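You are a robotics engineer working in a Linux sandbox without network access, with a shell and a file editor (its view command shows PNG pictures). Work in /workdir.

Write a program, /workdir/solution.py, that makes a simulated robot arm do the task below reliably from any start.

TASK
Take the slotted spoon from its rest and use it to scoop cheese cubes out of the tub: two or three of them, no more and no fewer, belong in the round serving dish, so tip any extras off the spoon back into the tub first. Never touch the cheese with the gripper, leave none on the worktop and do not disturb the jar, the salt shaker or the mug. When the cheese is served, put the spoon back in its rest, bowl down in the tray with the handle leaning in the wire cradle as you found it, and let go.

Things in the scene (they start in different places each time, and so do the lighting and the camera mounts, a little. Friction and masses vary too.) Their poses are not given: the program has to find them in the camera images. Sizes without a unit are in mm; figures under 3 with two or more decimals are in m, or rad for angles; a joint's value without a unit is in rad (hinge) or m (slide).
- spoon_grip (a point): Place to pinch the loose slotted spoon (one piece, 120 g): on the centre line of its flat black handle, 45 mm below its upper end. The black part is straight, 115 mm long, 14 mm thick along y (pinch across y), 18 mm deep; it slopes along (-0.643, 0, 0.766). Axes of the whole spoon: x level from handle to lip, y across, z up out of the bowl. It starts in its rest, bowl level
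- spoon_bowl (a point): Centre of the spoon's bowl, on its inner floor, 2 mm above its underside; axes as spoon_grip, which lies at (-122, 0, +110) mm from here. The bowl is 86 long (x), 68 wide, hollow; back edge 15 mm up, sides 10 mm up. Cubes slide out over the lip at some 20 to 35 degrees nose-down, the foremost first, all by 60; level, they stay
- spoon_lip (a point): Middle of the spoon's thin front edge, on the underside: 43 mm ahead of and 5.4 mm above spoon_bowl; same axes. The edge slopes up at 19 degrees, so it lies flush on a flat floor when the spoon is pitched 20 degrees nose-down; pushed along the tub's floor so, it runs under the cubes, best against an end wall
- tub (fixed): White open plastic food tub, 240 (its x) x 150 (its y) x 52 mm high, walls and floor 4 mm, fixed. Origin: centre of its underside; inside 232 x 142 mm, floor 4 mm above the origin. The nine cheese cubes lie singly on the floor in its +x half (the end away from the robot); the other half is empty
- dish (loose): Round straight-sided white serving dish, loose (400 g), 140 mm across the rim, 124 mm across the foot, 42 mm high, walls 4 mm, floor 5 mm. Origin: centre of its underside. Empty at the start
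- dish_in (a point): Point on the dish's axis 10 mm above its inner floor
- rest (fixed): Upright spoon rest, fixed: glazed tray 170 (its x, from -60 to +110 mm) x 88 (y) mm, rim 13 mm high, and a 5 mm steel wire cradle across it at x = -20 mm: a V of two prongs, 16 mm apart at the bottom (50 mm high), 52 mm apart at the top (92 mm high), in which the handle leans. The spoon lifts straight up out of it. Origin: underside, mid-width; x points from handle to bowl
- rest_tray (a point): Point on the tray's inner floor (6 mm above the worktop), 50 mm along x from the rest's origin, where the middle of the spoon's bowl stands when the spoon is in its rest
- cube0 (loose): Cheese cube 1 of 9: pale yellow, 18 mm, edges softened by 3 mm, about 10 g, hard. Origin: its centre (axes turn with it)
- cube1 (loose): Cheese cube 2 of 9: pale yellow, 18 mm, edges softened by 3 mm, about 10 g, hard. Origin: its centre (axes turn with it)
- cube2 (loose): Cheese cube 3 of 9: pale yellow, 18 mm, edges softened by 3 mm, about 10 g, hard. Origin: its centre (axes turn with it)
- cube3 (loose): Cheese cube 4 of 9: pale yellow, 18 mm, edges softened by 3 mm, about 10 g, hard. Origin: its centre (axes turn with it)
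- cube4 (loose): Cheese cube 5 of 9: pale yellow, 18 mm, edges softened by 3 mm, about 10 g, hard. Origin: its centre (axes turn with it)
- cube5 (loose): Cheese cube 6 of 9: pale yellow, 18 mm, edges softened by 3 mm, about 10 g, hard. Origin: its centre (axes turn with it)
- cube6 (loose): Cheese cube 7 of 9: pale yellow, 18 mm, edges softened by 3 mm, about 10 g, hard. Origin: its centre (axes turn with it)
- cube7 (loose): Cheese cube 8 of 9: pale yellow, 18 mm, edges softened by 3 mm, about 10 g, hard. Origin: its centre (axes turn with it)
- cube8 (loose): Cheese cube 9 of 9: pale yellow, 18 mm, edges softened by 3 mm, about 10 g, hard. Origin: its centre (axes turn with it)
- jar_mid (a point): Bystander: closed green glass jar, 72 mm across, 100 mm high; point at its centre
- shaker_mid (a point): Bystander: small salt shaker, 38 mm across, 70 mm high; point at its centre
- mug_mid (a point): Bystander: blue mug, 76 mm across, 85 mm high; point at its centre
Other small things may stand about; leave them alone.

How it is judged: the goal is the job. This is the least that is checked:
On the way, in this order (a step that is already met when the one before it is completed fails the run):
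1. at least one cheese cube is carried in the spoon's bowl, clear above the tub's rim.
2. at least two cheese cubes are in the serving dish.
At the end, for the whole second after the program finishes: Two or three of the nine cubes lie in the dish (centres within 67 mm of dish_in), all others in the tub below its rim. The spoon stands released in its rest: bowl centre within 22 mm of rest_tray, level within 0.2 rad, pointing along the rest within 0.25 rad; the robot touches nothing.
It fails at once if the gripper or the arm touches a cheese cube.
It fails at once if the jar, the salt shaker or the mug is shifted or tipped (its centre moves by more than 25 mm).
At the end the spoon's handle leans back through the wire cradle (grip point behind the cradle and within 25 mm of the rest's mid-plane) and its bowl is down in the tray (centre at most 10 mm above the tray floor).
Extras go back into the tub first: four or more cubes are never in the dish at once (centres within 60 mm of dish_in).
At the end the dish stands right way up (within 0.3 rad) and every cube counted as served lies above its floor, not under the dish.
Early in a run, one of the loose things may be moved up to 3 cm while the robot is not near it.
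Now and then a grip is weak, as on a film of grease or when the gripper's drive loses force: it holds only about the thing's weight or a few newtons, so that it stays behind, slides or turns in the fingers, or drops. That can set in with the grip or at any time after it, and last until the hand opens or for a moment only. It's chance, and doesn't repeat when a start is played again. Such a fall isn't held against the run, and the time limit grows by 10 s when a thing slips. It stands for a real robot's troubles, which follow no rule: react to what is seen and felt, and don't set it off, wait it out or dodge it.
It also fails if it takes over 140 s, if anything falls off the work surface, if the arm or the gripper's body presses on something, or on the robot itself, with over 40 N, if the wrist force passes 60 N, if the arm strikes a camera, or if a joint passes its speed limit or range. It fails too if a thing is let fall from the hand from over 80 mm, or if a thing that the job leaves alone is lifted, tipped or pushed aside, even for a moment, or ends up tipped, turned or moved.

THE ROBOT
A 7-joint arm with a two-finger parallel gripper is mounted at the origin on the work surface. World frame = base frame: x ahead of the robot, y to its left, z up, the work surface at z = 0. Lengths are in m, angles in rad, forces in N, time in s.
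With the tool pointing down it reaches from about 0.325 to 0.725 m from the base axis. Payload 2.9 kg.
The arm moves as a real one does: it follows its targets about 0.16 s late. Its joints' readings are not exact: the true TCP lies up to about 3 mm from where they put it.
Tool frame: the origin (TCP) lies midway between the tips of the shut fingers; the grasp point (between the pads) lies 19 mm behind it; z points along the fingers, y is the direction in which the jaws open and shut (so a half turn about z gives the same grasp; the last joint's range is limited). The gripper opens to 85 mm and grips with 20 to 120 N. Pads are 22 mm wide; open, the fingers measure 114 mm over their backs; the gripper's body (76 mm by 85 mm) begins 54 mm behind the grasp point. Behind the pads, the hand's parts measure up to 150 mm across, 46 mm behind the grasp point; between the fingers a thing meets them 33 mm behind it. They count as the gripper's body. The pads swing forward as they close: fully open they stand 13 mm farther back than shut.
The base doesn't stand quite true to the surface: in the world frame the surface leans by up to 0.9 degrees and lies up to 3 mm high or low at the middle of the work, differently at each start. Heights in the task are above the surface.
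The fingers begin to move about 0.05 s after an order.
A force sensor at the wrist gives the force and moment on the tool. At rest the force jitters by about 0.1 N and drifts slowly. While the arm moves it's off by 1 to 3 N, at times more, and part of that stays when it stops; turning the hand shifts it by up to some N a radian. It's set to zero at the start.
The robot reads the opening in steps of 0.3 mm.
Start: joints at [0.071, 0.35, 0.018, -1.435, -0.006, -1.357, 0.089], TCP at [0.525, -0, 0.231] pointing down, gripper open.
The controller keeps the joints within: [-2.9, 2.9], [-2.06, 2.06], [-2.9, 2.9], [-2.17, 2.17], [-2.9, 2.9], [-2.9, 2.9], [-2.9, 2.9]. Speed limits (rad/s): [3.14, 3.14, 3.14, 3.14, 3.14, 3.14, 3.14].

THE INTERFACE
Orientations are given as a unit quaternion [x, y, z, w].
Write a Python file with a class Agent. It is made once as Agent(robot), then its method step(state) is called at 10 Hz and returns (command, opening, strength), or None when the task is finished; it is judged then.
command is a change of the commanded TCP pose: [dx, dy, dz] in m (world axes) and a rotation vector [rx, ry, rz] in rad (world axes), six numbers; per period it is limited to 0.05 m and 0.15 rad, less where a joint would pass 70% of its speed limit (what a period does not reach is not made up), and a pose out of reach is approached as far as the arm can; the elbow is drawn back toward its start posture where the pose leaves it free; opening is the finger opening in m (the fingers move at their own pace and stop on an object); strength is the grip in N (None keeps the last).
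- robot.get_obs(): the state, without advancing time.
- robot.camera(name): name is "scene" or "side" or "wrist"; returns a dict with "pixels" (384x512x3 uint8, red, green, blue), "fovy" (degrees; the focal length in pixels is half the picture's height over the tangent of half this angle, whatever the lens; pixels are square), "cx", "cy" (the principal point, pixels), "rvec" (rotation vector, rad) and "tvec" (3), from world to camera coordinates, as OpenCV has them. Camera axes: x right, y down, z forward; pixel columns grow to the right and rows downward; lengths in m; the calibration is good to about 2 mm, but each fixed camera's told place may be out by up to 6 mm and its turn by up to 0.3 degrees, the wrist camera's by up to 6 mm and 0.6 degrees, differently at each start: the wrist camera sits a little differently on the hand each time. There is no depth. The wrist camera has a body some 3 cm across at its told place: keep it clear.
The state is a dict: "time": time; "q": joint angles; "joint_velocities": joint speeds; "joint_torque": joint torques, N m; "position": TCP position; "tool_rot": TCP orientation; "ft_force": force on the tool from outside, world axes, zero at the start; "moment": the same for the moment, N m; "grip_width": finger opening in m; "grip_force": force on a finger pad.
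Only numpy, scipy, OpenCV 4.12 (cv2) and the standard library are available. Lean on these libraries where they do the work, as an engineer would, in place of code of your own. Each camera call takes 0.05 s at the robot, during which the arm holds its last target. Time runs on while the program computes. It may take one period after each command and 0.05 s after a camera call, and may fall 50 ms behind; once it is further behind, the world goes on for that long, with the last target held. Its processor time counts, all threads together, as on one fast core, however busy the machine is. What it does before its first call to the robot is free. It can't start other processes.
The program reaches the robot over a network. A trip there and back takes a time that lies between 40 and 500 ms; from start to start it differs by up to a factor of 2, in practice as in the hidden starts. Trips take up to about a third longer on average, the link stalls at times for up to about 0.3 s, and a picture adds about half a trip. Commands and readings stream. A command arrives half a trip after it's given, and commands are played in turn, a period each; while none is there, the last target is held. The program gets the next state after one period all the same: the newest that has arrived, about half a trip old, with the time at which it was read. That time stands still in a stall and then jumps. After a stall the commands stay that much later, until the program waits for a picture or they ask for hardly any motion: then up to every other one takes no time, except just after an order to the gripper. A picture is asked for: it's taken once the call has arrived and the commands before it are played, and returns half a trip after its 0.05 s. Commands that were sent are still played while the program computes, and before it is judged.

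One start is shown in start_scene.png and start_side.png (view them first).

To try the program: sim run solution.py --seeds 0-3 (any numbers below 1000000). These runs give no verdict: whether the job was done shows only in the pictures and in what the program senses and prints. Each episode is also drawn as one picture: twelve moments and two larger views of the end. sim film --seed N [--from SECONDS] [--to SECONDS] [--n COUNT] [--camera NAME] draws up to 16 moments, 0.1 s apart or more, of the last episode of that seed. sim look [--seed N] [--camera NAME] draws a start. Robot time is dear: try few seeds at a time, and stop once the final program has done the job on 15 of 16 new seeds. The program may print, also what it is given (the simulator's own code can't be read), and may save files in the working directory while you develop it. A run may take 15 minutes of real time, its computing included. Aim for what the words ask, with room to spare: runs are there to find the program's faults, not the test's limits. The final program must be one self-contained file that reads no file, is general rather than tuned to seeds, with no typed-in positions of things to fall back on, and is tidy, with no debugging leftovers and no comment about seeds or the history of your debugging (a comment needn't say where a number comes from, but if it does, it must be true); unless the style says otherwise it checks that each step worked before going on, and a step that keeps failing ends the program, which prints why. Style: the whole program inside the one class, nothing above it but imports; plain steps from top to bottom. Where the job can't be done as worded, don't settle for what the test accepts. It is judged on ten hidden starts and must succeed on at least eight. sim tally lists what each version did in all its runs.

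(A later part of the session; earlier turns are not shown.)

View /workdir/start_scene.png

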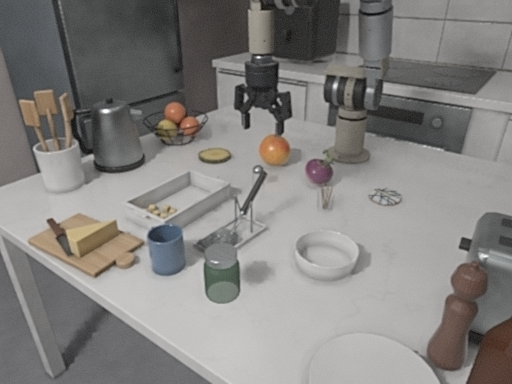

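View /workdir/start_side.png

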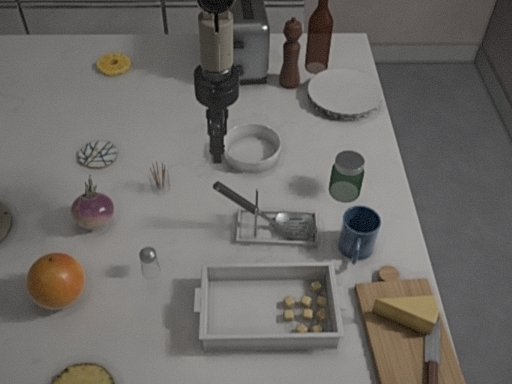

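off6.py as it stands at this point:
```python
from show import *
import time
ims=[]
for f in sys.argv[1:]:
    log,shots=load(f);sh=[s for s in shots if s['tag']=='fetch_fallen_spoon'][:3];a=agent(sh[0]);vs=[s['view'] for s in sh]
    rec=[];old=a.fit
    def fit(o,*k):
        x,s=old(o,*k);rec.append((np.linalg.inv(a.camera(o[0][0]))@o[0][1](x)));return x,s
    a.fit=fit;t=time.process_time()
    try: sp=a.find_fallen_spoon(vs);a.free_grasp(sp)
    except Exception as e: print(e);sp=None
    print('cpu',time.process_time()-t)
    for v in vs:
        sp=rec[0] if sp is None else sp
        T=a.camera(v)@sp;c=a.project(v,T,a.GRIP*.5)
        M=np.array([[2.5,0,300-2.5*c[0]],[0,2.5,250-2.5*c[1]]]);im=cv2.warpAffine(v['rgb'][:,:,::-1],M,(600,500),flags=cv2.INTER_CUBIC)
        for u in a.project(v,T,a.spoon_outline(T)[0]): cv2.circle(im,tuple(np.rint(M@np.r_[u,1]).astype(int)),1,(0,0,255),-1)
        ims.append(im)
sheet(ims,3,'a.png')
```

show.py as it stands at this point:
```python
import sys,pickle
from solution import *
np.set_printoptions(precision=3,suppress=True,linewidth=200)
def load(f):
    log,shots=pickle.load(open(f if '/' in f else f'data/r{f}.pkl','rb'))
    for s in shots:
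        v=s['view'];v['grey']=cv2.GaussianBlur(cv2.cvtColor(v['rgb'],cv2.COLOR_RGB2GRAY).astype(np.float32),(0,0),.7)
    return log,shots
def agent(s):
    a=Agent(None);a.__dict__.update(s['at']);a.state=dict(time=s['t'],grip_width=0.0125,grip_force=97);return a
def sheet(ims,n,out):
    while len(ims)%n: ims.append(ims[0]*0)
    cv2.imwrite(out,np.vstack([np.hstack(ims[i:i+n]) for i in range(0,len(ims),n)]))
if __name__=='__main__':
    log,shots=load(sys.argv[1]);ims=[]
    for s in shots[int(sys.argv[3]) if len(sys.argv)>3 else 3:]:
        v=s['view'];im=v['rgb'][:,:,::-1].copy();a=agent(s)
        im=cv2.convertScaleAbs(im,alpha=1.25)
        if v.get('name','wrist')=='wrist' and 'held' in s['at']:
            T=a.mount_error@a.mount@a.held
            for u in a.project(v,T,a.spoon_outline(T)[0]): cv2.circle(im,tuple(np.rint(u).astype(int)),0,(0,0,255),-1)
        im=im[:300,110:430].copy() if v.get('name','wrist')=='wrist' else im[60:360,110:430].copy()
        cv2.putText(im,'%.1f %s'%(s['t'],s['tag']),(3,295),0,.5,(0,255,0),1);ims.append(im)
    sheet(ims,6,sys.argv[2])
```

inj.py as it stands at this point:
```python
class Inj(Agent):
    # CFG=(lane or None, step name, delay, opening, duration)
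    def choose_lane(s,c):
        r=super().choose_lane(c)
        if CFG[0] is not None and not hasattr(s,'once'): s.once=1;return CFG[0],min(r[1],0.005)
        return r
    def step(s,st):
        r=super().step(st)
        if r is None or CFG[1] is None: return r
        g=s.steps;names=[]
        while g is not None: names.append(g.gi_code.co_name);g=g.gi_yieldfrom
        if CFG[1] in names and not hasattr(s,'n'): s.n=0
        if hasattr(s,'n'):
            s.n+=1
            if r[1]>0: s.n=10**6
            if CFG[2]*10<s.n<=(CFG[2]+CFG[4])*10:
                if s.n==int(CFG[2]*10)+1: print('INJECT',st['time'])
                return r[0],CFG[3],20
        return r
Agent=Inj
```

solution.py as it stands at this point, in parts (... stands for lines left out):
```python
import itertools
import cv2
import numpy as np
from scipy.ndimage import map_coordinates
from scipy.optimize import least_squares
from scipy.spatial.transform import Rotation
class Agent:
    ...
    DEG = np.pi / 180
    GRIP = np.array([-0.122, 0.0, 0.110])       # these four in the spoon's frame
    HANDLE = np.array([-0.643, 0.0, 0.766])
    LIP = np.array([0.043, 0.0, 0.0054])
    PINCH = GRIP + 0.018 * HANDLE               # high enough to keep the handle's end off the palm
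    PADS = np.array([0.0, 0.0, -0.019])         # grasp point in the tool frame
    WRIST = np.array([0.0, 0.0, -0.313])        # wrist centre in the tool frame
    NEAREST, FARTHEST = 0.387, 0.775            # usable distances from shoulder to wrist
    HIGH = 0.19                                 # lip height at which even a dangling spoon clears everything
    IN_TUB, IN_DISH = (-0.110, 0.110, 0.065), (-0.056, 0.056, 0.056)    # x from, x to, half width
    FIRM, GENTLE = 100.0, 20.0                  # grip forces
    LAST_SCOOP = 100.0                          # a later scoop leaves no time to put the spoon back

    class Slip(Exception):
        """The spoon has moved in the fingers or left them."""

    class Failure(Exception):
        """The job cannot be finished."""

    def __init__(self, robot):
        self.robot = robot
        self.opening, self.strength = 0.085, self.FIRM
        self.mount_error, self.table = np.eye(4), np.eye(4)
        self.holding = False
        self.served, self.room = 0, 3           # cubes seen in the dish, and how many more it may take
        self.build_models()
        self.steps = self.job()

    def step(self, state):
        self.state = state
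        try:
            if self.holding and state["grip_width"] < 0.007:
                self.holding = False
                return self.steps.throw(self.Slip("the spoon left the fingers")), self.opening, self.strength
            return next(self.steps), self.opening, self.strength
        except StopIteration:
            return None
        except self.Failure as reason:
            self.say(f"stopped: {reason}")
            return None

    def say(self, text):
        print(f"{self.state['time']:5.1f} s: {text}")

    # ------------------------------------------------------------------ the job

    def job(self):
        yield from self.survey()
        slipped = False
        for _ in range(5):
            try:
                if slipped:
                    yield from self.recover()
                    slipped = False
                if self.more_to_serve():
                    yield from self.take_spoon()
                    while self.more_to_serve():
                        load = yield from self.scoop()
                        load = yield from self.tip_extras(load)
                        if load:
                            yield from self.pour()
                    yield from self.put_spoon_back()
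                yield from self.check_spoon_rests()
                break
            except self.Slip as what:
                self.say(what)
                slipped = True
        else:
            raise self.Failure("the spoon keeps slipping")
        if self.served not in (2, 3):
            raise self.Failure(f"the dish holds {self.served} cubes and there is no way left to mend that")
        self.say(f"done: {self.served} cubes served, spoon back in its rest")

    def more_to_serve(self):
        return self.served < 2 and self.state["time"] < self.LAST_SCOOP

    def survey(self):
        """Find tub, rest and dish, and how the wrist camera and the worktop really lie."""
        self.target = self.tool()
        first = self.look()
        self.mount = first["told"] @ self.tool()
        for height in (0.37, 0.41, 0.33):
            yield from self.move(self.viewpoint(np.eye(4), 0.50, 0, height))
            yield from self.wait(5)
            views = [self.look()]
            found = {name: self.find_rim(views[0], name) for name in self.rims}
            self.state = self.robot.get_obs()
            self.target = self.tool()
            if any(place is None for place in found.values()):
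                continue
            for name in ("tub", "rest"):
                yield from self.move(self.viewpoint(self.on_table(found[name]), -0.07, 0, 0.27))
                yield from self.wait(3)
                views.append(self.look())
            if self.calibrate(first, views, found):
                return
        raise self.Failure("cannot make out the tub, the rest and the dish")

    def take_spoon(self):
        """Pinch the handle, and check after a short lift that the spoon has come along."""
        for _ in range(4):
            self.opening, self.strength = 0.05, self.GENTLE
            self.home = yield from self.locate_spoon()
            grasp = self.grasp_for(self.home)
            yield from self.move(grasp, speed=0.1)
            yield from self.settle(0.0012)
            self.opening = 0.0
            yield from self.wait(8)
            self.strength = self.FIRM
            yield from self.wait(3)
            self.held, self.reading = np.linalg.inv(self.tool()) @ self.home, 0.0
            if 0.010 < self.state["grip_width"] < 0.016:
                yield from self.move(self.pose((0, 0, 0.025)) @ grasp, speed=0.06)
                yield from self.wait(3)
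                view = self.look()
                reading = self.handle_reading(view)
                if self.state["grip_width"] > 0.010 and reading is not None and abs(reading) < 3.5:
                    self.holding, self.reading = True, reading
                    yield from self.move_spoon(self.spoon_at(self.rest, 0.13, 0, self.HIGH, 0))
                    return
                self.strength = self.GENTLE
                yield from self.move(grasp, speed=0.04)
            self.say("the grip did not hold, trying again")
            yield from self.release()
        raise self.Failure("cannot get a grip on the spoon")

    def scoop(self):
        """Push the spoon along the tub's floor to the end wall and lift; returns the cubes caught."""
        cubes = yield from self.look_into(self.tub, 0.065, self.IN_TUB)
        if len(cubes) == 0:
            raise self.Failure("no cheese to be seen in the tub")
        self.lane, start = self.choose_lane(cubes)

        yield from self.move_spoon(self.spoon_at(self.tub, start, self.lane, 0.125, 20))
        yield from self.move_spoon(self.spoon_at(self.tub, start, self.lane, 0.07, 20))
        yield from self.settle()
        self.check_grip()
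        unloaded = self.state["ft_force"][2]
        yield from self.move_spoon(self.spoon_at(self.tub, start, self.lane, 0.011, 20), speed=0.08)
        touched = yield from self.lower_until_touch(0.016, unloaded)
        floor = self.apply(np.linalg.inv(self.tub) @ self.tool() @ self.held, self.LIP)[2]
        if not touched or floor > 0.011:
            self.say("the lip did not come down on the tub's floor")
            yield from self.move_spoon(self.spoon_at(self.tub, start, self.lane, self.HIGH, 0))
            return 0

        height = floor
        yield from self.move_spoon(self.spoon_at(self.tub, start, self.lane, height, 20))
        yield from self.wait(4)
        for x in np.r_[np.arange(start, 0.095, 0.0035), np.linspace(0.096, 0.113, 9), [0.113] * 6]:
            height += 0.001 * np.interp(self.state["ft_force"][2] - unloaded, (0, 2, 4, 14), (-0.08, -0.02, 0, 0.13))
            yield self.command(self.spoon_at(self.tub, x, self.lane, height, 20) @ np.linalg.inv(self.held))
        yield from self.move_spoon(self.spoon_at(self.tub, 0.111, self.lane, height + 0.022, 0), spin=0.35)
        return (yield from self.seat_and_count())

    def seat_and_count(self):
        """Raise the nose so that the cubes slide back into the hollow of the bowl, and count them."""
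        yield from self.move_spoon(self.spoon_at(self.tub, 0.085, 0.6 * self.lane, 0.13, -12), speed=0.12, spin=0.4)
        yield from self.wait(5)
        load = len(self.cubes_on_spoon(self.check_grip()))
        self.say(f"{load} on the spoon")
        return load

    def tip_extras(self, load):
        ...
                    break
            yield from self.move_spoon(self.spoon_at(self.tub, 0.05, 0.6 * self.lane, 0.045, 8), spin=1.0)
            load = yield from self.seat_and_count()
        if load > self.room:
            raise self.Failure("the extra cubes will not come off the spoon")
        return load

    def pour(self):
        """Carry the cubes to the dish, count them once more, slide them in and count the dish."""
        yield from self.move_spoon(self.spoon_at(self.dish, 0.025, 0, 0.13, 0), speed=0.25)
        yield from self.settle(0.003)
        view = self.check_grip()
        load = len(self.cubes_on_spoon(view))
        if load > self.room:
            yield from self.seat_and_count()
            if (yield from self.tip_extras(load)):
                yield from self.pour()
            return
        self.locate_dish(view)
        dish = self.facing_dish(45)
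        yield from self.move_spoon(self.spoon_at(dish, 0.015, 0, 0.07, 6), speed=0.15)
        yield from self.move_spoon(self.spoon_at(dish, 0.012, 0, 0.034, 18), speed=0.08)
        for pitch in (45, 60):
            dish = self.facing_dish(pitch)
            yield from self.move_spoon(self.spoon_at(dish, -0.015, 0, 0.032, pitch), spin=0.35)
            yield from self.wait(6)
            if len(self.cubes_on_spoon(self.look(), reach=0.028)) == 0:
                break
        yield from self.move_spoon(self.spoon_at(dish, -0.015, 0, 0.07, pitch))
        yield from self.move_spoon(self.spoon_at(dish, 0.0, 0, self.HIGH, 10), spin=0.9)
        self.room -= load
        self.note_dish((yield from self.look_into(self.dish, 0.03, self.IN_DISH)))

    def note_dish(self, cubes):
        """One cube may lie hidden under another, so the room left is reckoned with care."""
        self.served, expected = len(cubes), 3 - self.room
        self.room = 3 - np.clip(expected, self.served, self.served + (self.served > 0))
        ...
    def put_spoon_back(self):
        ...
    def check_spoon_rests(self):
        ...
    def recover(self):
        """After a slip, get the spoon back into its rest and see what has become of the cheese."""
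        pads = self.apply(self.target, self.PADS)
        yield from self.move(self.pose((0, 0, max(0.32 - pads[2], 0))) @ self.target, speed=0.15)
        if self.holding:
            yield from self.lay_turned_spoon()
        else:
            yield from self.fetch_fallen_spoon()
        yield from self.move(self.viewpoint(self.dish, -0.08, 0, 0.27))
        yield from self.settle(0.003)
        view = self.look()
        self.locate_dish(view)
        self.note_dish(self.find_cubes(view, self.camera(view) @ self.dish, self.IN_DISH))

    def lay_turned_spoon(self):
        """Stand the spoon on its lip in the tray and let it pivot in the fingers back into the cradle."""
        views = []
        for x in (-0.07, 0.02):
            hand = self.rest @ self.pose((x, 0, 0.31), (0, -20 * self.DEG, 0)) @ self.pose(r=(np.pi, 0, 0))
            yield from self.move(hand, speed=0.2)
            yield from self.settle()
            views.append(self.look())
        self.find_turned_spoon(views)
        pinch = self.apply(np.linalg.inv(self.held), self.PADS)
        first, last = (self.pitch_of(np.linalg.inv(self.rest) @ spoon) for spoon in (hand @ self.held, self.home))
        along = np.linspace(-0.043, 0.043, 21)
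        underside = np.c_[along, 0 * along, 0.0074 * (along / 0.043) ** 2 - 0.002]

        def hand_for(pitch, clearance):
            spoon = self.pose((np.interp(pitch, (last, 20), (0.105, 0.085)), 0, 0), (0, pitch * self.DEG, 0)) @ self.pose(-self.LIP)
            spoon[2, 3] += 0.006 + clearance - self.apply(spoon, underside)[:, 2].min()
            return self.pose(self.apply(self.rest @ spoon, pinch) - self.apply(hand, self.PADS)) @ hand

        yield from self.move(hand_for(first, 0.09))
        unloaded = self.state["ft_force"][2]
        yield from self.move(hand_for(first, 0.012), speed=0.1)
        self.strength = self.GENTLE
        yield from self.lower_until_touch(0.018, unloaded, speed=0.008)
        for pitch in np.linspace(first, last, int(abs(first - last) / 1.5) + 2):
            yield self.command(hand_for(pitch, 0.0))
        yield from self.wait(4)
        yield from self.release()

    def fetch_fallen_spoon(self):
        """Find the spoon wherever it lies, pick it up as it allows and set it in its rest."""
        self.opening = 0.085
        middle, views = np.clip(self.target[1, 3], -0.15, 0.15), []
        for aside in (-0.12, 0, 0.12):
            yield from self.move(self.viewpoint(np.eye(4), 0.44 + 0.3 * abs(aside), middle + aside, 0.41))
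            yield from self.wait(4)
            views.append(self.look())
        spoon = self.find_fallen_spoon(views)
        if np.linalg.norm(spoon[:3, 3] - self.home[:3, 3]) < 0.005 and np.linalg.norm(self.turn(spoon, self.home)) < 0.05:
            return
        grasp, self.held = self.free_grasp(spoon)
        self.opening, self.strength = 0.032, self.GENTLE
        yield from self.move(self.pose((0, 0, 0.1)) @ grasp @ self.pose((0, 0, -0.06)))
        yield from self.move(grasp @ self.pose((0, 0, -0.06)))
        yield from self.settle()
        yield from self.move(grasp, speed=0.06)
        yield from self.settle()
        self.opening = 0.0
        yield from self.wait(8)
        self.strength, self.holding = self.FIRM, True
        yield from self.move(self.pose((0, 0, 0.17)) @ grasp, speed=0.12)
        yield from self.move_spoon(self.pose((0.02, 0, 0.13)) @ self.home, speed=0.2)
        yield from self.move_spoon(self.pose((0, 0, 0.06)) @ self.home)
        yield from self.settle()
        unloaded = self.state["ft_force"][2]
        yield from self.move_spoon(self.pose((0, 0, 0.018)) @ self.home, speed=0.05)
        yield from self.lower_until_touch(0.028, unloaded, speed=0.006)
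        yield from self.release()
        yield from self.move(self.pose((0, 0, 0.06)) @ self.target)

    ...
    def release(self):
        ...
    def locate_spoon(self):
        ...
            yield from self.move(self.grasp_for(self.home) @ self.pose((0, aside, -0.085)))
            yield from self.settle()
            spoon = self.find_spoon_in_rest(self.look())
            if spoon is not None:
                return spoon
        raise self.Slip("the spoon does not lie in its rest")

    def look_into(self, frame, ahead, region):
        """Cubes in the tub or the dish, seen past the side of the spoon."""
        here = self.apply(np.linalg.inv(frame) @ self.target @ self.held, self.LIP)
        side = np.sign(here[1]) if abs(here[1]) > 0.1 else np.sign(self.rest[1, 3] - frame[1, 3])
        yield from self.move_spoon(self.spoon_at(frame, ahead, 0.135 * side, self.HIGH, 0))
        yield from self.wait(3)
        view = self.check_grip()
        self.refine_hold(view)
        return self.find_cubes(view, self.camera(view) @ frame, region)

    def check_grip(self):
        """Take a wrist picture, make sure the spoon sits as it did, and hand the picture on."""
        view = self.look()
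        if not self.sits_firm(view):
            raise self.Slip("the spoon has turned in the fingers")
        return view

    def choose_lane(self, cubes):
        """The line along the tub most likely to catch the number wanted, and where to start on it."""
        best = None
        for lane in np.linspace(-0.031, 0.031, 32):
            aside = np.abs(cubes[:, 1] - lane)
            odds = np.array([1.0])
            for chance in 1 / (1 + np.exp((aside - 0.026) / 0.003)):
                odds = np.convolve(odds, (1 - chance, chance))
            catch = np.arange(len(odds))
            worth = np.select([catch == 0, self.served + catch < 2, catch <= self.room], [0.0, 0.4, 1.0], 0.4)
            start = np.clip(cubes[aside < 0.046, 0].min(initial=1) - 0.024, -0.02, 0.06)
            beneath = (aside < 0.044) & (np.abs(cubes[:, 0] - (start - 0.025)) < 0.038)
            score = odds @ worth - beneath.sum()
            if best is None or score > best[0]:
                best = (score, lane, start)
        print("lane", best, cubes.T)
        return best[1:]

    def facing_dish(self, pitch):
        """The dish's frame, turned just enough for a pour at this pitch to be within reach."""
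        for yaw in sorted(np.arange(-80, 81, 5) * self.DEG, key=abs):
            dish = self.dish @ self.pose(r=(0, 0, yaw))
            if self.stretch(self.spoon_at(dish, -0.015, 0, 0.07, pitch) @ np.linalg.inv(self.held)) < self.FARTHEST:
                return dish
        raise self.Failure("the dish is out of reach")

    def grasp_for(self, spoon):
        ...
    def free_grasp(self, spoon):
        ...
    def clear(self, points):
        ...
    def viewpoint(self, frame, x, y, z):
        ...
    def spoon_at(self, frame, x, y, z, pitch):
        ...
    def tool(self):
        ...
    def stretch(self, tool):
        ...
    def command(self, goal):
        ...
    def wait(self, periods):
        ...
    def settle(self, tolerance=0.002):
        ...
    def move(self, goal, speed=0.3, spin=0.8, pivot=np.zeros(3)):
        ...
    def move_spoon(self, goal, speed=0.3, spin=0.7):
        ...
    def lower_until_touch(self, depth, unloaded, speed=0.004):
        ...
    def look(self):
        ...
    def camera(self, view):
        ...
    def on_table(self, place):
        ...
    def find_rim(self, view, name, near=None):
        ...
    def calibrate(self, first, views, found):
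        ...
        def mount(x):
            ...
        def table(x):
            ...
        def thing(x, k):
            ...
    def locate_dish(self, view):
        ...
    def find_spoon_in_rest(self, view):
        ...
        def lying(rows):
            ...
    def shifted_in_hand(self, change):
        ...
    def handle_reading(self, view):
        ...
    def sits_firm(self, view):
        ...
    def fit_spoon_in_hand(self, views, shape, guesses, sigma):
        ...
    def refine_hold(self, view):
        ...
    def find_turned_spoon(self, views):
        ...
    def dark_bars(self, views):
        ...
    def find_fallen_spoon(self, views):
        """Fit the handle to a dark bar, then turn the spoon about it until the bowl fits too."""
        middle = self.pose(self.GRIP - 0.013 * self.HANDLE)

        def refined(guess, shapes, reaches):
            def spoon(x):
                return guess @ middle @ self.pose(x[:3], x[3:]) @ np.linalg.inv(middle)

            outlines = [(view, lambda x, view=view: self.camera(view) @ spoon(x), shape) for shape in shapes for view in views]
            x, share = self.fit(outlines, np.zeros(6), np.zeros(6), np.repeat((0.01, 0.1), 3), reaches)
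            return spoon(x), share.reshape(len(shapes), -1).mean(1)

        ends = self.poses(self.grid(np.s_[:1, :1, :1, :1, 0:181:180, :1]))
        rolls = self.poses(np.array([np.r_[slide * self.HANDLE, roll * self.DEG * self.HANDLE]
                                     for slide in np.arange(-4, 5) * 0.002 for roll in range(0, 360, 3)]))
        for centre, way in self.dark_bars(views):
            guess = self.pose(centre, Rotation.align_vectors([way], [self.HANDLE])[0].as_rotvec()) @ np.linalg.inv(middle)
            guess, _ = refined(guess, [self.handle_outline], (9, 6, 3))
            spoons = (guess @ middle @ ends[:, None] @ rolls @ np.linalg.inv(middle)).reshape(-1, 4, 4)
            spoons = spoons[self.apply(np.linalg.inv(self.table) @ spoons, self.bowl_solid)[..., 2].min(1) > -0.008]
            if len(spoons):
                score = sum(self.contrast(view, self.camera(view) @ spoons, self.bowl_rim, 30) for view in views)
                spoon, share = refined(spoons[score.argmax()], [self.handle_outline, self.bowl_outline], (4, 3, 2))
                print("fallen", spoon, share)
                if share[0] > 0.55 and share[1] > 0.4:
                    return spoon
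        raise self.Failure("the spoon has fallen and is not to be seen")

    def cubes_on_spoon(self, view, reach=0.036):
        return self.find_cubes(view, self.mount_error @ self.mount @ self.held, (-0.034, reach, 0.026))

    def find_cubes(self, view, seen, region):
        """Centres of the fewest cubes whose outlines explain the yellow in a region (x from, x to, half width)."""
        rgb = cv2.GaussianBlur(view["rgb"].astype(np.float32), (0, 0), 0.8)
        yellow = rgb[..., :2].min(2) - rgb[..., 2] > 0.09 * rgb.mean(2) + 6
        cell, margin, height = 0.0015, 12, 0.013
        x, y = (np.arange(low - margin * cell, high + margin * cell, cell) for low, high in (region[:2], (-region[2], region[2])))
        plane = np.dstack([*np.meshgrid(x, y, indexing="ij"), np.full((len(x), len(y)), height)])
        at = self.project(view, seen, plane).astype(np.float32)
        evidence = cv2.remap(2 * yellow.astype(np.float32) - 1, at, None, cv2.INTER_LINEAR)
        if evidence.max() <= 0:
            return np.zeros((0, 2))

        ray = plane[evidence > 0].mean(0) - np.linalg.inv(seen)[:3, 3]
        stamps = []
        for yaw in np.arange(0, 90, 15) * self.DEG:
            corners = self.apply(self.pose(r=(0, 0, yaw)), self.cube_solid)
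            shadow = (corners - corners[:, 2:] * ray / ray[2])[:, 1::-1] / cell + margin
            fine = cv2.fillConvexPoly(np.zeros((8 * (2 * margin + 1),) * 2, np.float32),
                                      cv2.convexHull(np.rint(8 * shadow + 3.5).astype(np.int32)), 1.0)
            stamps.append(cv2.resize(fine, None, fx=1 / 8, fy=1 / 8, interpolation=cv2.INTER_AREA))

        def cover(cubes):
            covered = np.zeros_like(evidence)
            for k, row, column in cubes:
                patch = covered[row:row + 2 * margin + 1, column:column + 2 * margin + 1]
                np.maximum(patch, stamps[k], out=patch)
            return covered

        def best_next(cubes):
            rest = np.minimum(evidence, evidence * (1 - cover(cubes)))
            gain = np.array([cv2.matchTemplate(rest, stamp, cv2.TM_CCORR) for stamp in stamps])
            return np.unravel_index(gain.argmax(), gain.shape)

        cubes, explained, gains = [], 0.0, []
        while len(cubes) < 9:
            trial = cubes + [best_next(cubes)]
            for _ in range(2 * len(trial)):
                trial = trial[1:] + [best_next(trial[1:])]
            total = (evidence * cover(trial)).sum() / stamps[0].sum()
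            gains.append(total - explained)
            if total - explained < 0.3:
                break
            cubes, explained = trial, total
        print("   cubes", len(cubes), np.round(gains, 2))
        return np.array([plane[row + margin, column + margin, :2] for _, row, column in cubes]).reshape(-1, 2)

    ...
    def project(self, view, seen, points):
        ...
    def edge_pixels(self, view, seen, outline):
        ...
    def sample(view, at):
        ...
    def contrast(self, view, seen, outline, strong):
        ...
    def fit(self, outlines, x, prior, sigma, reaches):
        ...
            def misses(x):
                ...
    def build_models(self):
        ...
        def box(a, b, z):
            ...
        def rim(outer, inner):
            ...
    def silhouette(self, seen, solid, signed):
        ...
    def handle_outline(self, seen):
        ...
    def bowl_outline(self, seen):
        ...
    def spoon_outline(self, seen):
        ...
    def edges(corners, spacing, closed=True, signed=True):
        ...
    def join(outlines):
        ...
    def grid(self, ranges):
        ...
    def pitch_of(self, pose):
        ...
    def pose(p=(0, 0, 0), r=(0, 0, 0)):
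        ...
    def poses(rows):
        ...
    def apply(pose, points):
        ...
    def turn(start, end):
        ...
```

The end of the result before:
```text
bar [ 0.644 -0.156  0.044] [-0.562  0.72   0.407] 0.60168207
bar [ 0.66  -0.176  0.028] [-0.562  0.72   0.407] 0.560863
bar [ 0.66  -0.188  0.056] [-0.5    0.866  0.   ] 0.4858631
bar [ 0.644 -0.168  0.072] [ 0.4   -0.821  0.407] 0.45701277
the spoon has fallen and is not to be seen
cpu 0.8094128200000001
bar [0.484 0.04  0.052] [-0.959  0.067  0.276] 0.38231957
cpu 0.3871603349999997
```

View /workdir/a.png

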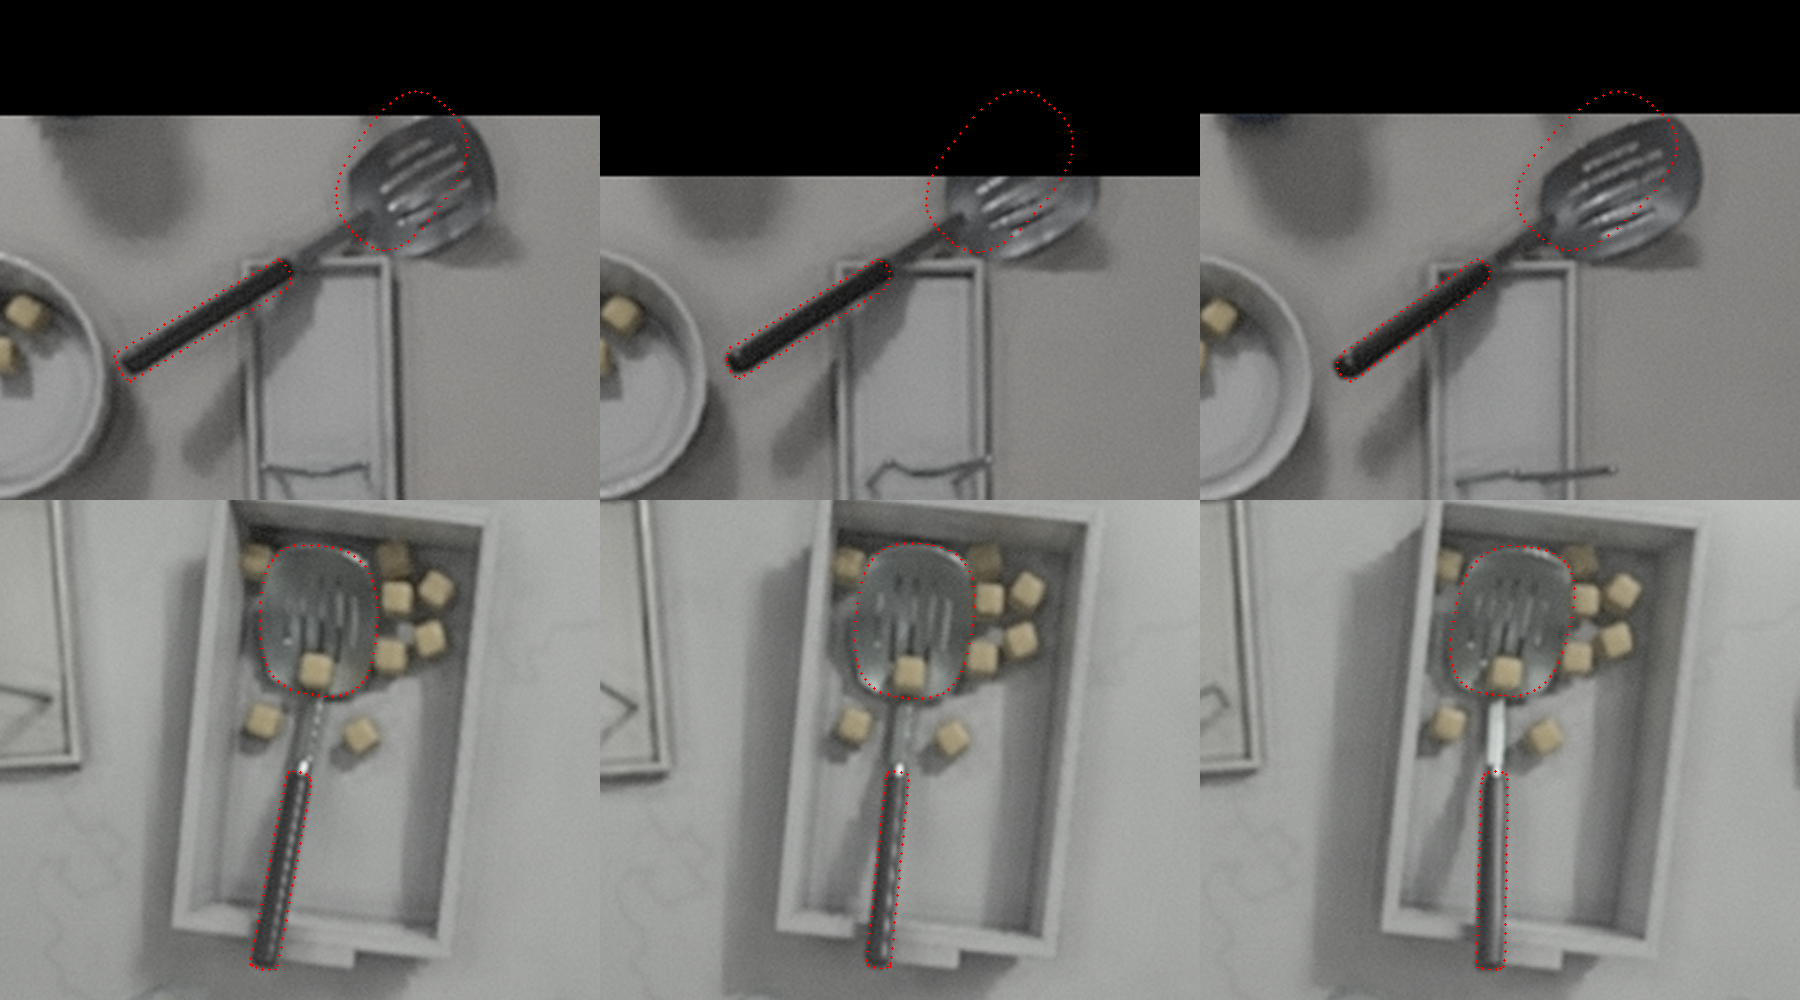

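```bash
cd /workdir; python3 - <<'E'
s=open('solution.py').read()
def sub(a,b,new):
    global s
    i=s.index(a);j=s.index(b,i);s=s[:i]+new+s[j:]
def rep(a,b):
    global s
    assert s.count(a)==1,(a,s.count(a));s=s.replace(a,b)
sub("        ends = self.poses(","""        raise self.Failure("the spoon has fallen and is not""",'''        rolls = self.poses(np.array([np.r_[slide * self.HANDLE, roll * self.DEG * self.HANDLE]
                                     for slide in np.arange(-4, 5) * 0.002 for roll in range(0, 360, 3)]))
        for centre, way in self.dark_bars(views):
            guess = self.pose(centre, Rotation.align_vectors([way], [self.HANDLE])[0].as_rotvec()) @ np.linalg.inv(middle)
            guess, _ = refined(guess, [self.handle_outline], (9, 6, 3))
            fits = []
            for end in (0, np.pi):
                spoons = guess @ middle @ self.pose(r=(0, end, 0)) @ rolls @ np.linalg.inv(middle)
                score = sum(self.contrast(view, self.camera(view) @ spoons, self.bowl_rim, 30) for view in views)
                score -= self.apply(np.linalg.inv(self.table) @ spoons, self.bowl_solid)[..., 2].min(1) < -0.015
                fits += [refined(part[best.argmax()], [self.handle_outline, self.bowl_outline], (6, 4, 2))
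                         for part, best in ((spoons[k::1][(np.arange(len(rolls)) % 120) // 30 == q], score[(np.arange(len(rolls)) % 120) // 30 == q]) for k in (0,) for q in range(4))]
            spoon, share = max(fits, key=lambda fit: fit[1].sum())
            print("fallen", spoon, share, [f[1].round(2) for f in fits])
            if share[0] > 0.55 and share[1] > 0.45:
                return spoon
''')
sub("        rolls = self.poses(","        for centre, way in","""        rolls = self.poses(np.array([np.r_[slide * self.HANDLE, roll * self.DEG * self.HANDLE]
                                     for roll in range(0, 360, 3) for slide in np.arange(-4, 5) * 0.002]))
""")
sub("            for end in (0, np.pi):","            spoon, share = max(fits","""            for end, quarter in itertools.product((0, np.pi), np.split(rolls, 4)):
                spoons = guess @ middle @ self.pose(r=(0, end, 0)) @ quarter @ np.linalg.inv(middle)
                score = sum(self.contrast(view, self.camera(view) @ spoons, self.bowl_rim, 30) for view in views)
                score -= self.apply(np.linalg.inv(self.table) @ spoons, self.bowl_solid)[..., 2].min(1) < -0.015
                fits.append(refined(spoons[score.argmax()], [self.handle_outline, self.bowl_outline], (6, 4, 2)))
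""")
rep("0.44 + 0.3 * abs(aside), middle + aside, 0.41","0.46 + 0.3 * abs(aside), middle + aside, 0.43")
sub("    def scoop(","    def seat_and_count(",'''    def scoop(self):
        """Push the spoon along the tub's floor to the end wall and lift; returns the cubes caught."""
        view = yield from self.look_past_spoon(self.tub, 0.065)
        if len(self.cubes_on_spoon(view)):
            return (yield from self.seat_and_count())
        self.lane, start = self.choose_lane(self.find_cubes(view, self.camera(view) @ self.tub, self.IN_TUB))

        def sweeping(x, z):
            """Near the back wall the spoon has to stand steeper to fit in."""
            return self.spoon_at(self.tub, x, self.lane, z, np.interp(x, (-0.06, -0.02), (42, 20)))

        yield from self.move_spoon(sweeping(start, 0.125))
        yield from self.move_spoon(sweeping(start, 0.07))
        yield from self.settle()
        self.check_grip()
        unloaded = self.state["ft_force"][2]
        yield from self.move_spoon(sweeping(start, 0.011), speed=0.08)
        touched = yield from self.lower_until_touch(0.016, unloaded)
        height = self.apply(np.linalg.inv(self.tub) @ self.tool() @ self.held, self.LIP)[2]
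        if not touched or height > 0.011:
            self.say("the lip did not come down on the tub's floor")
            yield from self.move_spoon(self.spoon_at(self.tub, start, self.lane, self.HIGH, 10))
            return 0

        yield from self.wait(6)
        for x in np.r_[np.arange(start, -0.02, 0.0012), np.arange(max(start, -0.02), 0.095, 0.0035),
                       np.linspace(0.096, 0.113, 9), [0.113] * 6]:
            height += 0.001 * np.interp(self.state["ft_force"][2] - unloaded, (0, 2, 4, 14), (-0.08, -0.02, 0, 0.13))
            yield self.command(sweeping(x, height) @ np.linalg.inv(self.held))
        yield from self.move_spoon(self.spoon_at(self.tub, 0.111, self.lane, height + 0.022, 0), spin=0.35)
        return (yield from self.seat_and_count())

''')
sub("    def look_into(","    def check_grip(",'''    def look_past_spoon(self, frame, ahead):
        """A picture into the tub or the dish, with the spoon held to one side of it."""
        here = self.apply(np.linalg.inv(frame) @ self.target @ self.held, self.LIP)
        side = np.sign(here[1]) if abs(here[1]) > 0.1 else np.sign(self.rest[1, 3] - frame[1, 3])
        yield from self.move_spoon(self.spoon_at(frame, ahead, 0.135 * side, self.HIGH, 0))
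        yield from self.wait(3)
        view = self.check_grip()
        self.refine_hold(view)
        return view

''')
rep("""        self.room -= load
        self.note_dish((yield from self.look_into(self.dish, 0.03, self.IN_DISH)))

    def note_dish(self, cubes):
        \"\"\"One cube may lie hidden under another, so the room left is reckoned with care.\"\"\"
        self.served, expected = len(cubes), 3 - self.room
""","""        self.count_dish((yield from self.look_past_spoon(self.dish, 0.03)))

    def count_dish(self, view):
        \"\"\"One cube may lie hidden under another, so the room left is reckoned with care.\"\"\"
        self.served = len(self.find_cubes(view, self.camera(view) @ self.dish, self.IN_DISH))
        expected, self.on_the_way = 3 - self.room + self.on_the_way, 0
""")
rep("yield from self.pour()\n                    yield","yield from self.pour(load)\n                    yield")
sub("    def pour(self)","        self.locate_dish(view)\n        dish",'''    def pour(self, load):
        """Carry the cubes to the dish, count them once more, slide them in and count the dish."""
        self.on_the_way = load
        yield from self.move_spoon(self.spoon_at(self.dish, 0.025, 0, 0.13, 0), speed=0.25)
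        yield from self.settle(0.003)
        view = self.check_grip()
        load = len(self.cubes_on_spoon(view))
        if load > self.room:
            yield from self.seat_and_count()
            load = yield from self.tip_extras(load)
            if load:
                yield from self.pour(load)
            return
        if load < self.on_the_way:
            self.say(f"only {load} of the {self.on_the_way} cubes have come along")
''')
rep("        self.build_models()\n        self.steps","        self.on_the_way = 0                     # cubes taken to the dish but not yet counted in it\n        self.lane = 0.0\n        self.build_models()\n        self.steps")
sub("        yield from self.move(self.viewpoint(self.dish, -0.08","    def lay_turned_spoon(","""        if self.on_the_way:
            yield from self.move(self.viewpoint(self.dish, -0.08, 0, 0.27))
            yield from self.settle(0.003)
            view = self.look()
            self.locate_dish(view)
            self.count_dish(view)

""")
sub("    def choose_lane(","    def facing_dish(",'''    def choose_lane(self, cubes):
        """The line along the tub most likely to catch the number wanted, and a free place to start on it."""
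        if len(cubes) == 0:
            raise self.Failure("no cheese to be seen in the tub")
        options = []
        for lane, start in itertools.product(np.linspace(-0.031, 0.031, 32), np.arange(-0.06, 0.061, 0.01)):
            ahead, aside = cubes[:, 0] - start, np.abs(cubes[:, 1] - lane)
            odds = np.array([1.0])
            for chance in 1 / (1 + np.exp((aside[ahead > 0] - 0.026) / 0.003)):
                odds = np.convolve(odds, (1 - chance, chance))
            catch = np.arange(len(odds))
            worth = np.select([catch == 0, self.served + catch < 2, catch <= self.room], [0.0, 0.4, 1.0], 0.4)
            beneath = (aside < 0.046) & (-0.075 < ahead) & (ahead < 0.019)
            options.append((odds @ worth - beneath.sum() + 0.1 * start - 0.15 * (start < -0.025), lane, start))
        print("lane", max(options))
        return max(options)[1:]

''')
open('solution.py','w').write(s)
E
python3 off6.py 2203040 2202007 ; python3 - <<'E'
from show import *
log,shots=load('2202007');s=[s for s in shots if abs(s['t']-96.3)<.1][0];a=agent(s);v=s['view'];c=a.find_cubes(v,a.camera(v)@a.tub,a.IN_TUB);print(c.T);a.choose_lane(c)
E
```

View /workdir/a.png

```text
bar [ 0.644 -0.156  0.044] [-0.562  0.72   0.407] 0.60168207
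fallen [[ 0.311  0.814 -0.49   0.736]
 [-0.802  0.502  0.325 -0.286]
 [ 0.51   0.292  0.809  0.016]
 [ 0.     0.     0.     1.   ]] [0.887 0.716] [array([0.46, 0.32]), array([0.9, 0.3]), array([0.23, 0.43]), array([0.89, 0.72]), array([0.82, 0.38]), array([0.39, 0.26]), array([0.79, 0.3 ]), array([0.35, 0.14])]
grasp (np.float64(-0.9557056032738195), array([[ 0.514, -0.814,  0.269,  0.638],
       [-0.857, -0.502,  0.12 , -0.137],
       [ 0.037, -0.292, -0.956,  0.03 ],
       [ 0.   ,  0.   ,  0.   ,  1.   ]]), array([[ 0.866,  0.   , -0.5  ,  0.178],
       [ 0.   , -1.   ,  0.   , -0.   ],
       [-0.5  , -0.   , -0.866,  0.021],
       [ 0.   ,  0.   ,  0.   ,  1.   ]]))
cpu 0.774717825
bar [0.484 0.04  0.052] [-0.959  0.067  0.276] 0.38231957
fallen [[ 0.879  0.092 -0.468  0.629]
 [-0.079  0.996  0.049  0.023]
 [ 0.47  -0.006  0.883  0.02 ]
 [ 0.     0.     0.     1.   ]] [0.958 0.726] [array([0.96, 0.73]), array([0.96, 0.37]), array([0.52, 0.45]), array([0.55, 0.42]), array([0.92, 0.  ]), array([0.95, 0.  ]), array([0.95, 0.  ]), array([0.96, 0.  ])]
grasp (np.float64(-0.9994029203582949), array([[ 0.995, -0.092, -0.034,  0.483],
       [-0.092, -0.996, -0.003,  0.036],
       [-0.034,  0.006, -0.999,  0.035],
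       [ 0.   ,  0.   ,  0.   ,  1.   ]]), array([[ 0.866,  0.   , -0.5  ,  0.147],
       [ 0.   , -1.   ,  0.   , -0.   ],
       [-0.5  , -0.   , -0.866,  0.01 ],
       [ 0.   ,  0.   ,  0.   ,  1.   ]]))
cpu 0.6970432199999999
   cubes 6 [0.91 0.82 0.73 0.74 0.54 0.37 0.26]
[[ 0.079  0.057  0.085  0.045  0.099 -0.005]
 [-0.027 -0.048 -0.048 -0.027 -0.021 -0.014]]
lane (np.float64(0.7285395123560456), np.float64(0.0010000000000000009), np.float64(-0.029999999999999992))
```

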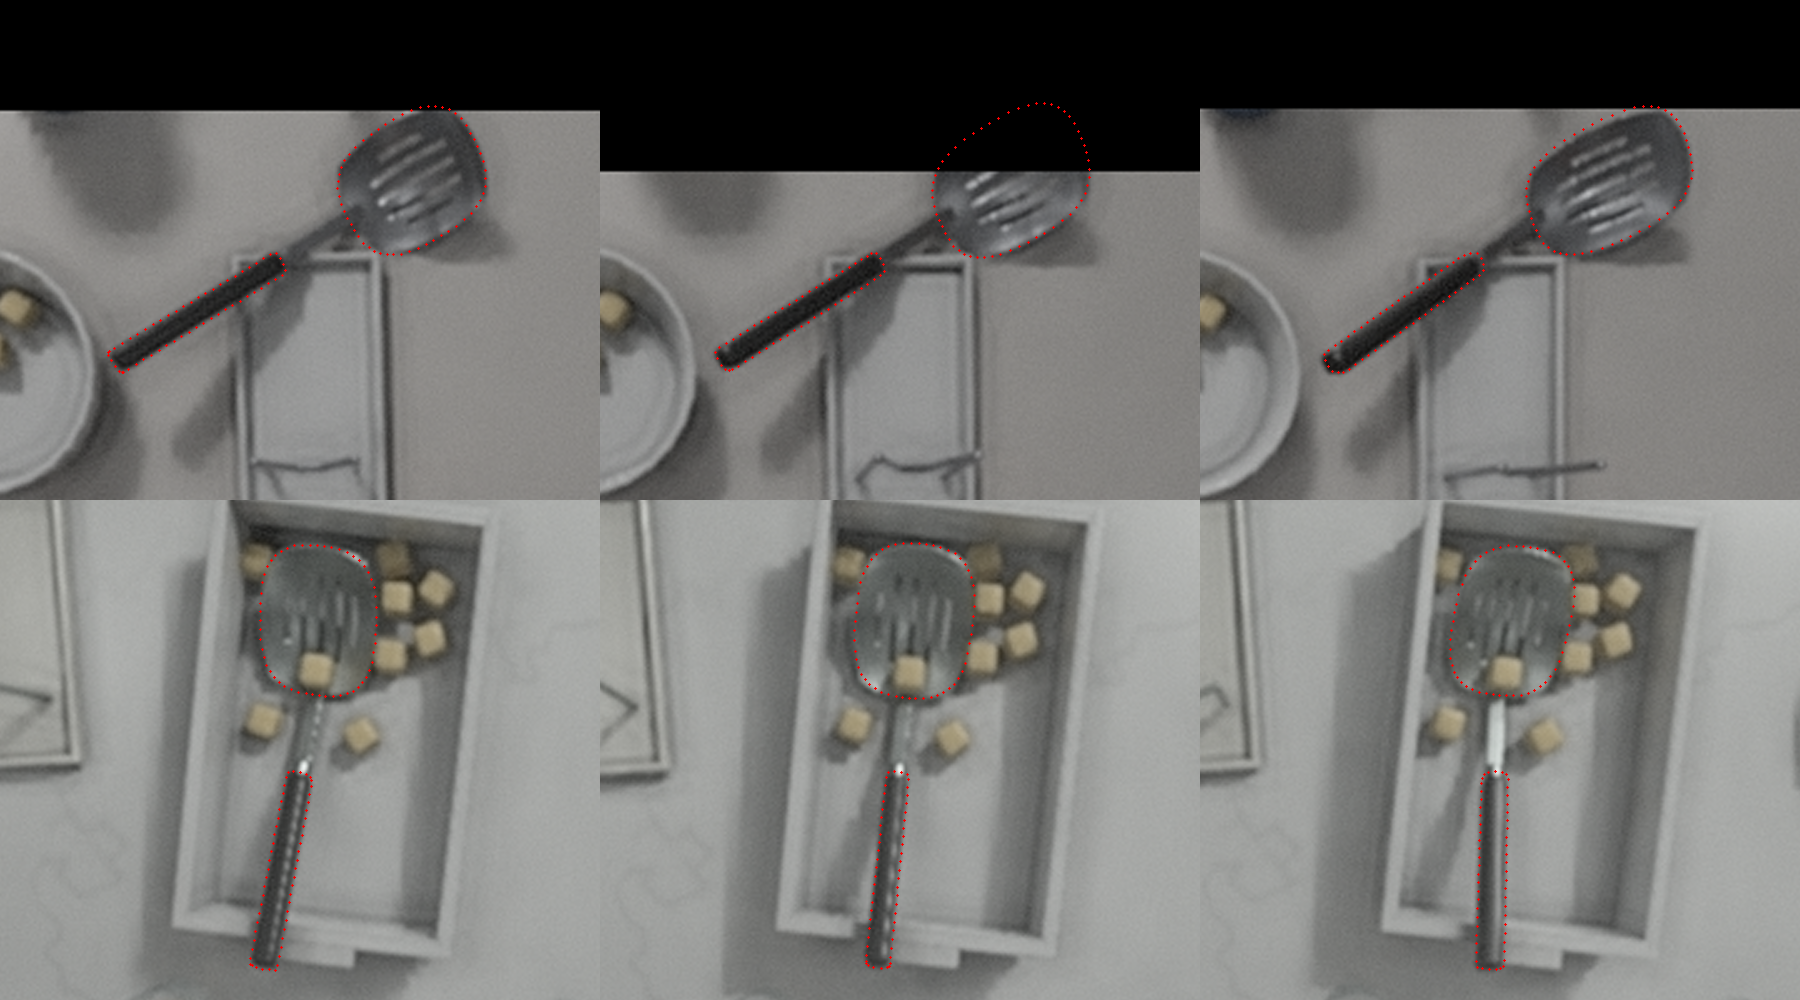

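```bash
cd /workdir; python3 - <<'E'
s=open('solution.py').read()
def sub(a,b,new):
    global s
    i=s.index(a);j=s.index(b,i);s=s[:i]+new+s[j:]
def rep(a,b):
    global s
    assert s.count(a)==1,(a,s.count(a));s=s.replace(a,b)
sub("    def step(","    def survey(",'''    def step(self, state):
        self.state = state
        try:
            if state["time"] > self.deadline:
                raise self.Failure("out of time")
            if self.holding and state["grip_width"] < 0.007:
                self.holding = False
                command = self.steps.throw(self.Slip("the spoon has left the fingers"))
            else:
                command = next(self.steps)
            return command, self.opening, self.strength
        except StopIteration:
            return None
        except self.Failure as reason:
            self.say(f"stopped: {reason}")
            return None

    def say(self, text):
        print(f"{self.state['time']:5.1f} s: {text}")

    # ------------------------------------------------------------------ the job

    def job(self):
        yield from self.survey()
        for attempt in range(5):
            try:
                if attempt:
                    yield from self.recover()
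                if self.more_to_serve():
                    yield from self.take_spoon()
                    yield from self.serve_cheese()
                    yield from self.put_spoon_back()
                yield from self.check_spoon_rests()
                break
            except self.Slip as what:
                self.say(what)
                self.deadline = 149.0
        else:
            raise self.Failure("the spoon keeps slipping")
        if self.served not in (2, 3):
            raise self.Failure(f"the spoon is back, but the dish holds {self.served} cubes")
        self.say(f"done: {self.served} cubes served, spoon back in its rest")

    def more_to_serve(self):
        return self.served < 2 and self.state["time"] < self.deadline - 37

''')
rep("    LAST_SCOOP = 100.0                          # a later scoop leaves no time to put the spoon back\n","")
rep("        self.holding = False\n        self.served","        self.deadline = 139.0\n        self.holding = False\n        self.served")
rep("    def scoop(self):",'''    def serve_cheese(self):
        load = 0
        for _ in range(6):
            if not load and not self.more_to_serve():
                return
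            if not load:
                load = yield from self.scoop()
            load = yield from self.tip_extras(load)
            if load:
                load = yield from self.pour(load)

    def scoop(self):''')
rep("""            yield from self.seat_and_count()
            load = yield from self.tip_extras(load)
            if load:
                yield from self.pour(load)
            return
        if load < self.on_the_way:
            self.say(f"only {load} of the {self.on_the_way} cubes have come along")
""","""            self.on_the_way = 0
            return max(load, (yield from self.seat_and_count()))
        if load < self.on_the_way:
            self.say(f"only {load} of the {self.on_the_way} cubes have come along")
        self.on_the_way = max(load, self.on_the_way)
""")
rep('''slide them in and count the dish."""''','''slide them in; returns those still on the spoon."""''')
rep("""        self.count_dish((yield from self.look_past_spoon(self.dish, 0.03)))
""","""        view = yield from self.look_past_spoon(self.dish, 0.03)
        self.count_dish(view)
        return len(self.cubes_on_spoon(view))
""")
rep("""                self.strength = self.GENTLE
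                yield from self.move(grasp, speed=0.04)
""","""                self.strength = self.GENTLE
                yield from self.lower_until_touch(0.025, self.state["ft_force"][2], speed=0.01)
""")
rep("self.camera(view) @ self.tub, self.IN_TUB))","self.camera(view) @ self.tub, self.IN_TUB, strict=0.4))")
rep("def find_cubes(self, view, seen, region):","def find_cubes(self, view, seen, region, strict=1.0):")
rep('''explain the yellow in a region (x from, x to, half width)."""''','''explain the yellow in a region.

        The lower `strict` is, the more of a cube may be hidden.
        """''')
rep("2 * yellow.astype(np.float32) - 1","np.where(yellow, 1, -strict).astype(np.float32)")
rep("< 0.005 and np.linalg.norm(self.turn(spoon, self.home)) < 0.05","< 0.007 and np.linalg.norm(self.turn(spoon, self.home)) < 0.08")
open('solution.py','w').write(s)
E
sed -i "s/if CFG\[1\] in names and not hasattr(s,'n')/if CFG[1] in names and r[1]==0 and not hasattr(s,'n')/" inj.py
. ./mk.sh; F='^ +(tub|rest|cal|hand|dish|refit|cubes|\[)'
mk "(None,'take_spoon',0.6,0.01397,99)"; sim run dev.py --seeds 18 | grep -v -E "$F" | cut -c1-200
mk "(None,'scoop',11,0.01393,99)"; sim run dev.py --seeds 19 | grep -v -E "$F" | cut -c1-200
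mk "(None,'put_spoon_back',0.3,0.0150,0.7)"; sim run dev.py --seeds 17 | grep -v -E "$F" | cut -c1-200
```

```text
seed 18: ran (69.34 s, 1.81 s of it while the program computed)
  peaks (forces smoothed over 0.04 s; joint_speed as a share of its limit): {'wrist_N': 10.9, 'joint_speed': 0.37}
  printed:
    spoon [ 0.015  -0.0005 -0.0005 -0.0132 -0.0276  0.0108] [0.96   0.7321]
    INJECT 13.8417
     19.0 s: the grip did not hold, trying again
    spoon [ 0.0154  0.0004 -0.0005 -0.0129 -0.0256  0.022 ] [0.9231 0.7679]
    lane (np.float64(0.8447475620958609), np.float64(-0.020999999999999998), np.float64(0.010000000000000009))
     46.0 s: 3 on the spoon
     57.2 s: 3 in the dish
    spoon [ 0.0153  0.0002 -0.0005 -0.008  -0.0266  0.0203] [0.8846 0.6964]
     67.0 s: done: 3 cubes served, spoon back in its rest
    saved /workdir/data/r2205909.pkl 66.9667
seed 18 drawn, picture: /workdir/pics/film_24_18.png
1 run
seed 19: stopped at 37.03 s: joint 7 passed its speed limit (37.03 s, 1.07 s of it while the program computed)
  peaks (forces smoothed over 0.04 s; joint_speed as a share of its limit): {'wrist_N': 45.09, 'joint_speed': 1.65}
  printed:
    spoon [ 0.0138 -0.0013 -0.0003 -0.006  -0.0133 -0.0082] [0.9444 0.6071]
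    lane (np.float64(0.625683491078167), np.float64(-0.019), np.float64(0.010000000000000009))
    INJECT 29.8083
     34.5 s: 1 on the spoon
seed 19 drawn, picture: /workdir/pics/film_25_19.png
1 run
seed 17: ran (62.51 s, 3.16 s of it while the program computed)
  peaks (forces smoothed over 0.04 s; joint_speed as a share of its limit): {'wrist_N': 14.16, 'joint_speed': 0.36}
  printed:
    spoon [ 0.0141 -0.0024 -0.0005 -0.0087 -0.0286  0.    ] [0.9231 0.6429]
    lane (np.float64(0.6580694348014833), np.float64(-0.017), np.float64(0.010000000000000009))
     36.8 s: 3 on the spoon
     48.5 s: 3 in the dish
    INJECT 49.8
     51.2 s: the spoon has left the fingers
    bar [ 0.708 -0.368  0.044] [-0.3346  0.5795  0.7431] 0.52762556
    fallen [[-0.1972  0.9213  0.3351  0.6589]
    bar [ 0.692 -0.344  0.068] [-0.3443  0.4407  0.829 ] 0.44437578
    fallen [[-0.3783 -0.4621 -0.8021  0.7388]
    bar [ 0.704 -0.348  0.016] [ 0.309  -0.9511  0.    ] 0.43270504
    fallen [[-0.1298  0.9218  0.3652  0.6529]
    bar [ 0.704 -0.372  0.076] [-0.3443  0.4407  0.829 ] 0.42736885
    fallen [[ 0.4233  0.3686  0.8276  0.6676]
     58.2 s: stopped: the spoon has fallen and is not to be seen
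    saved /workdir/data/r2207552.pkl 58.2333
seed 17 drawn, picture: /workdir/pics/film_26_17.png
1 run
```

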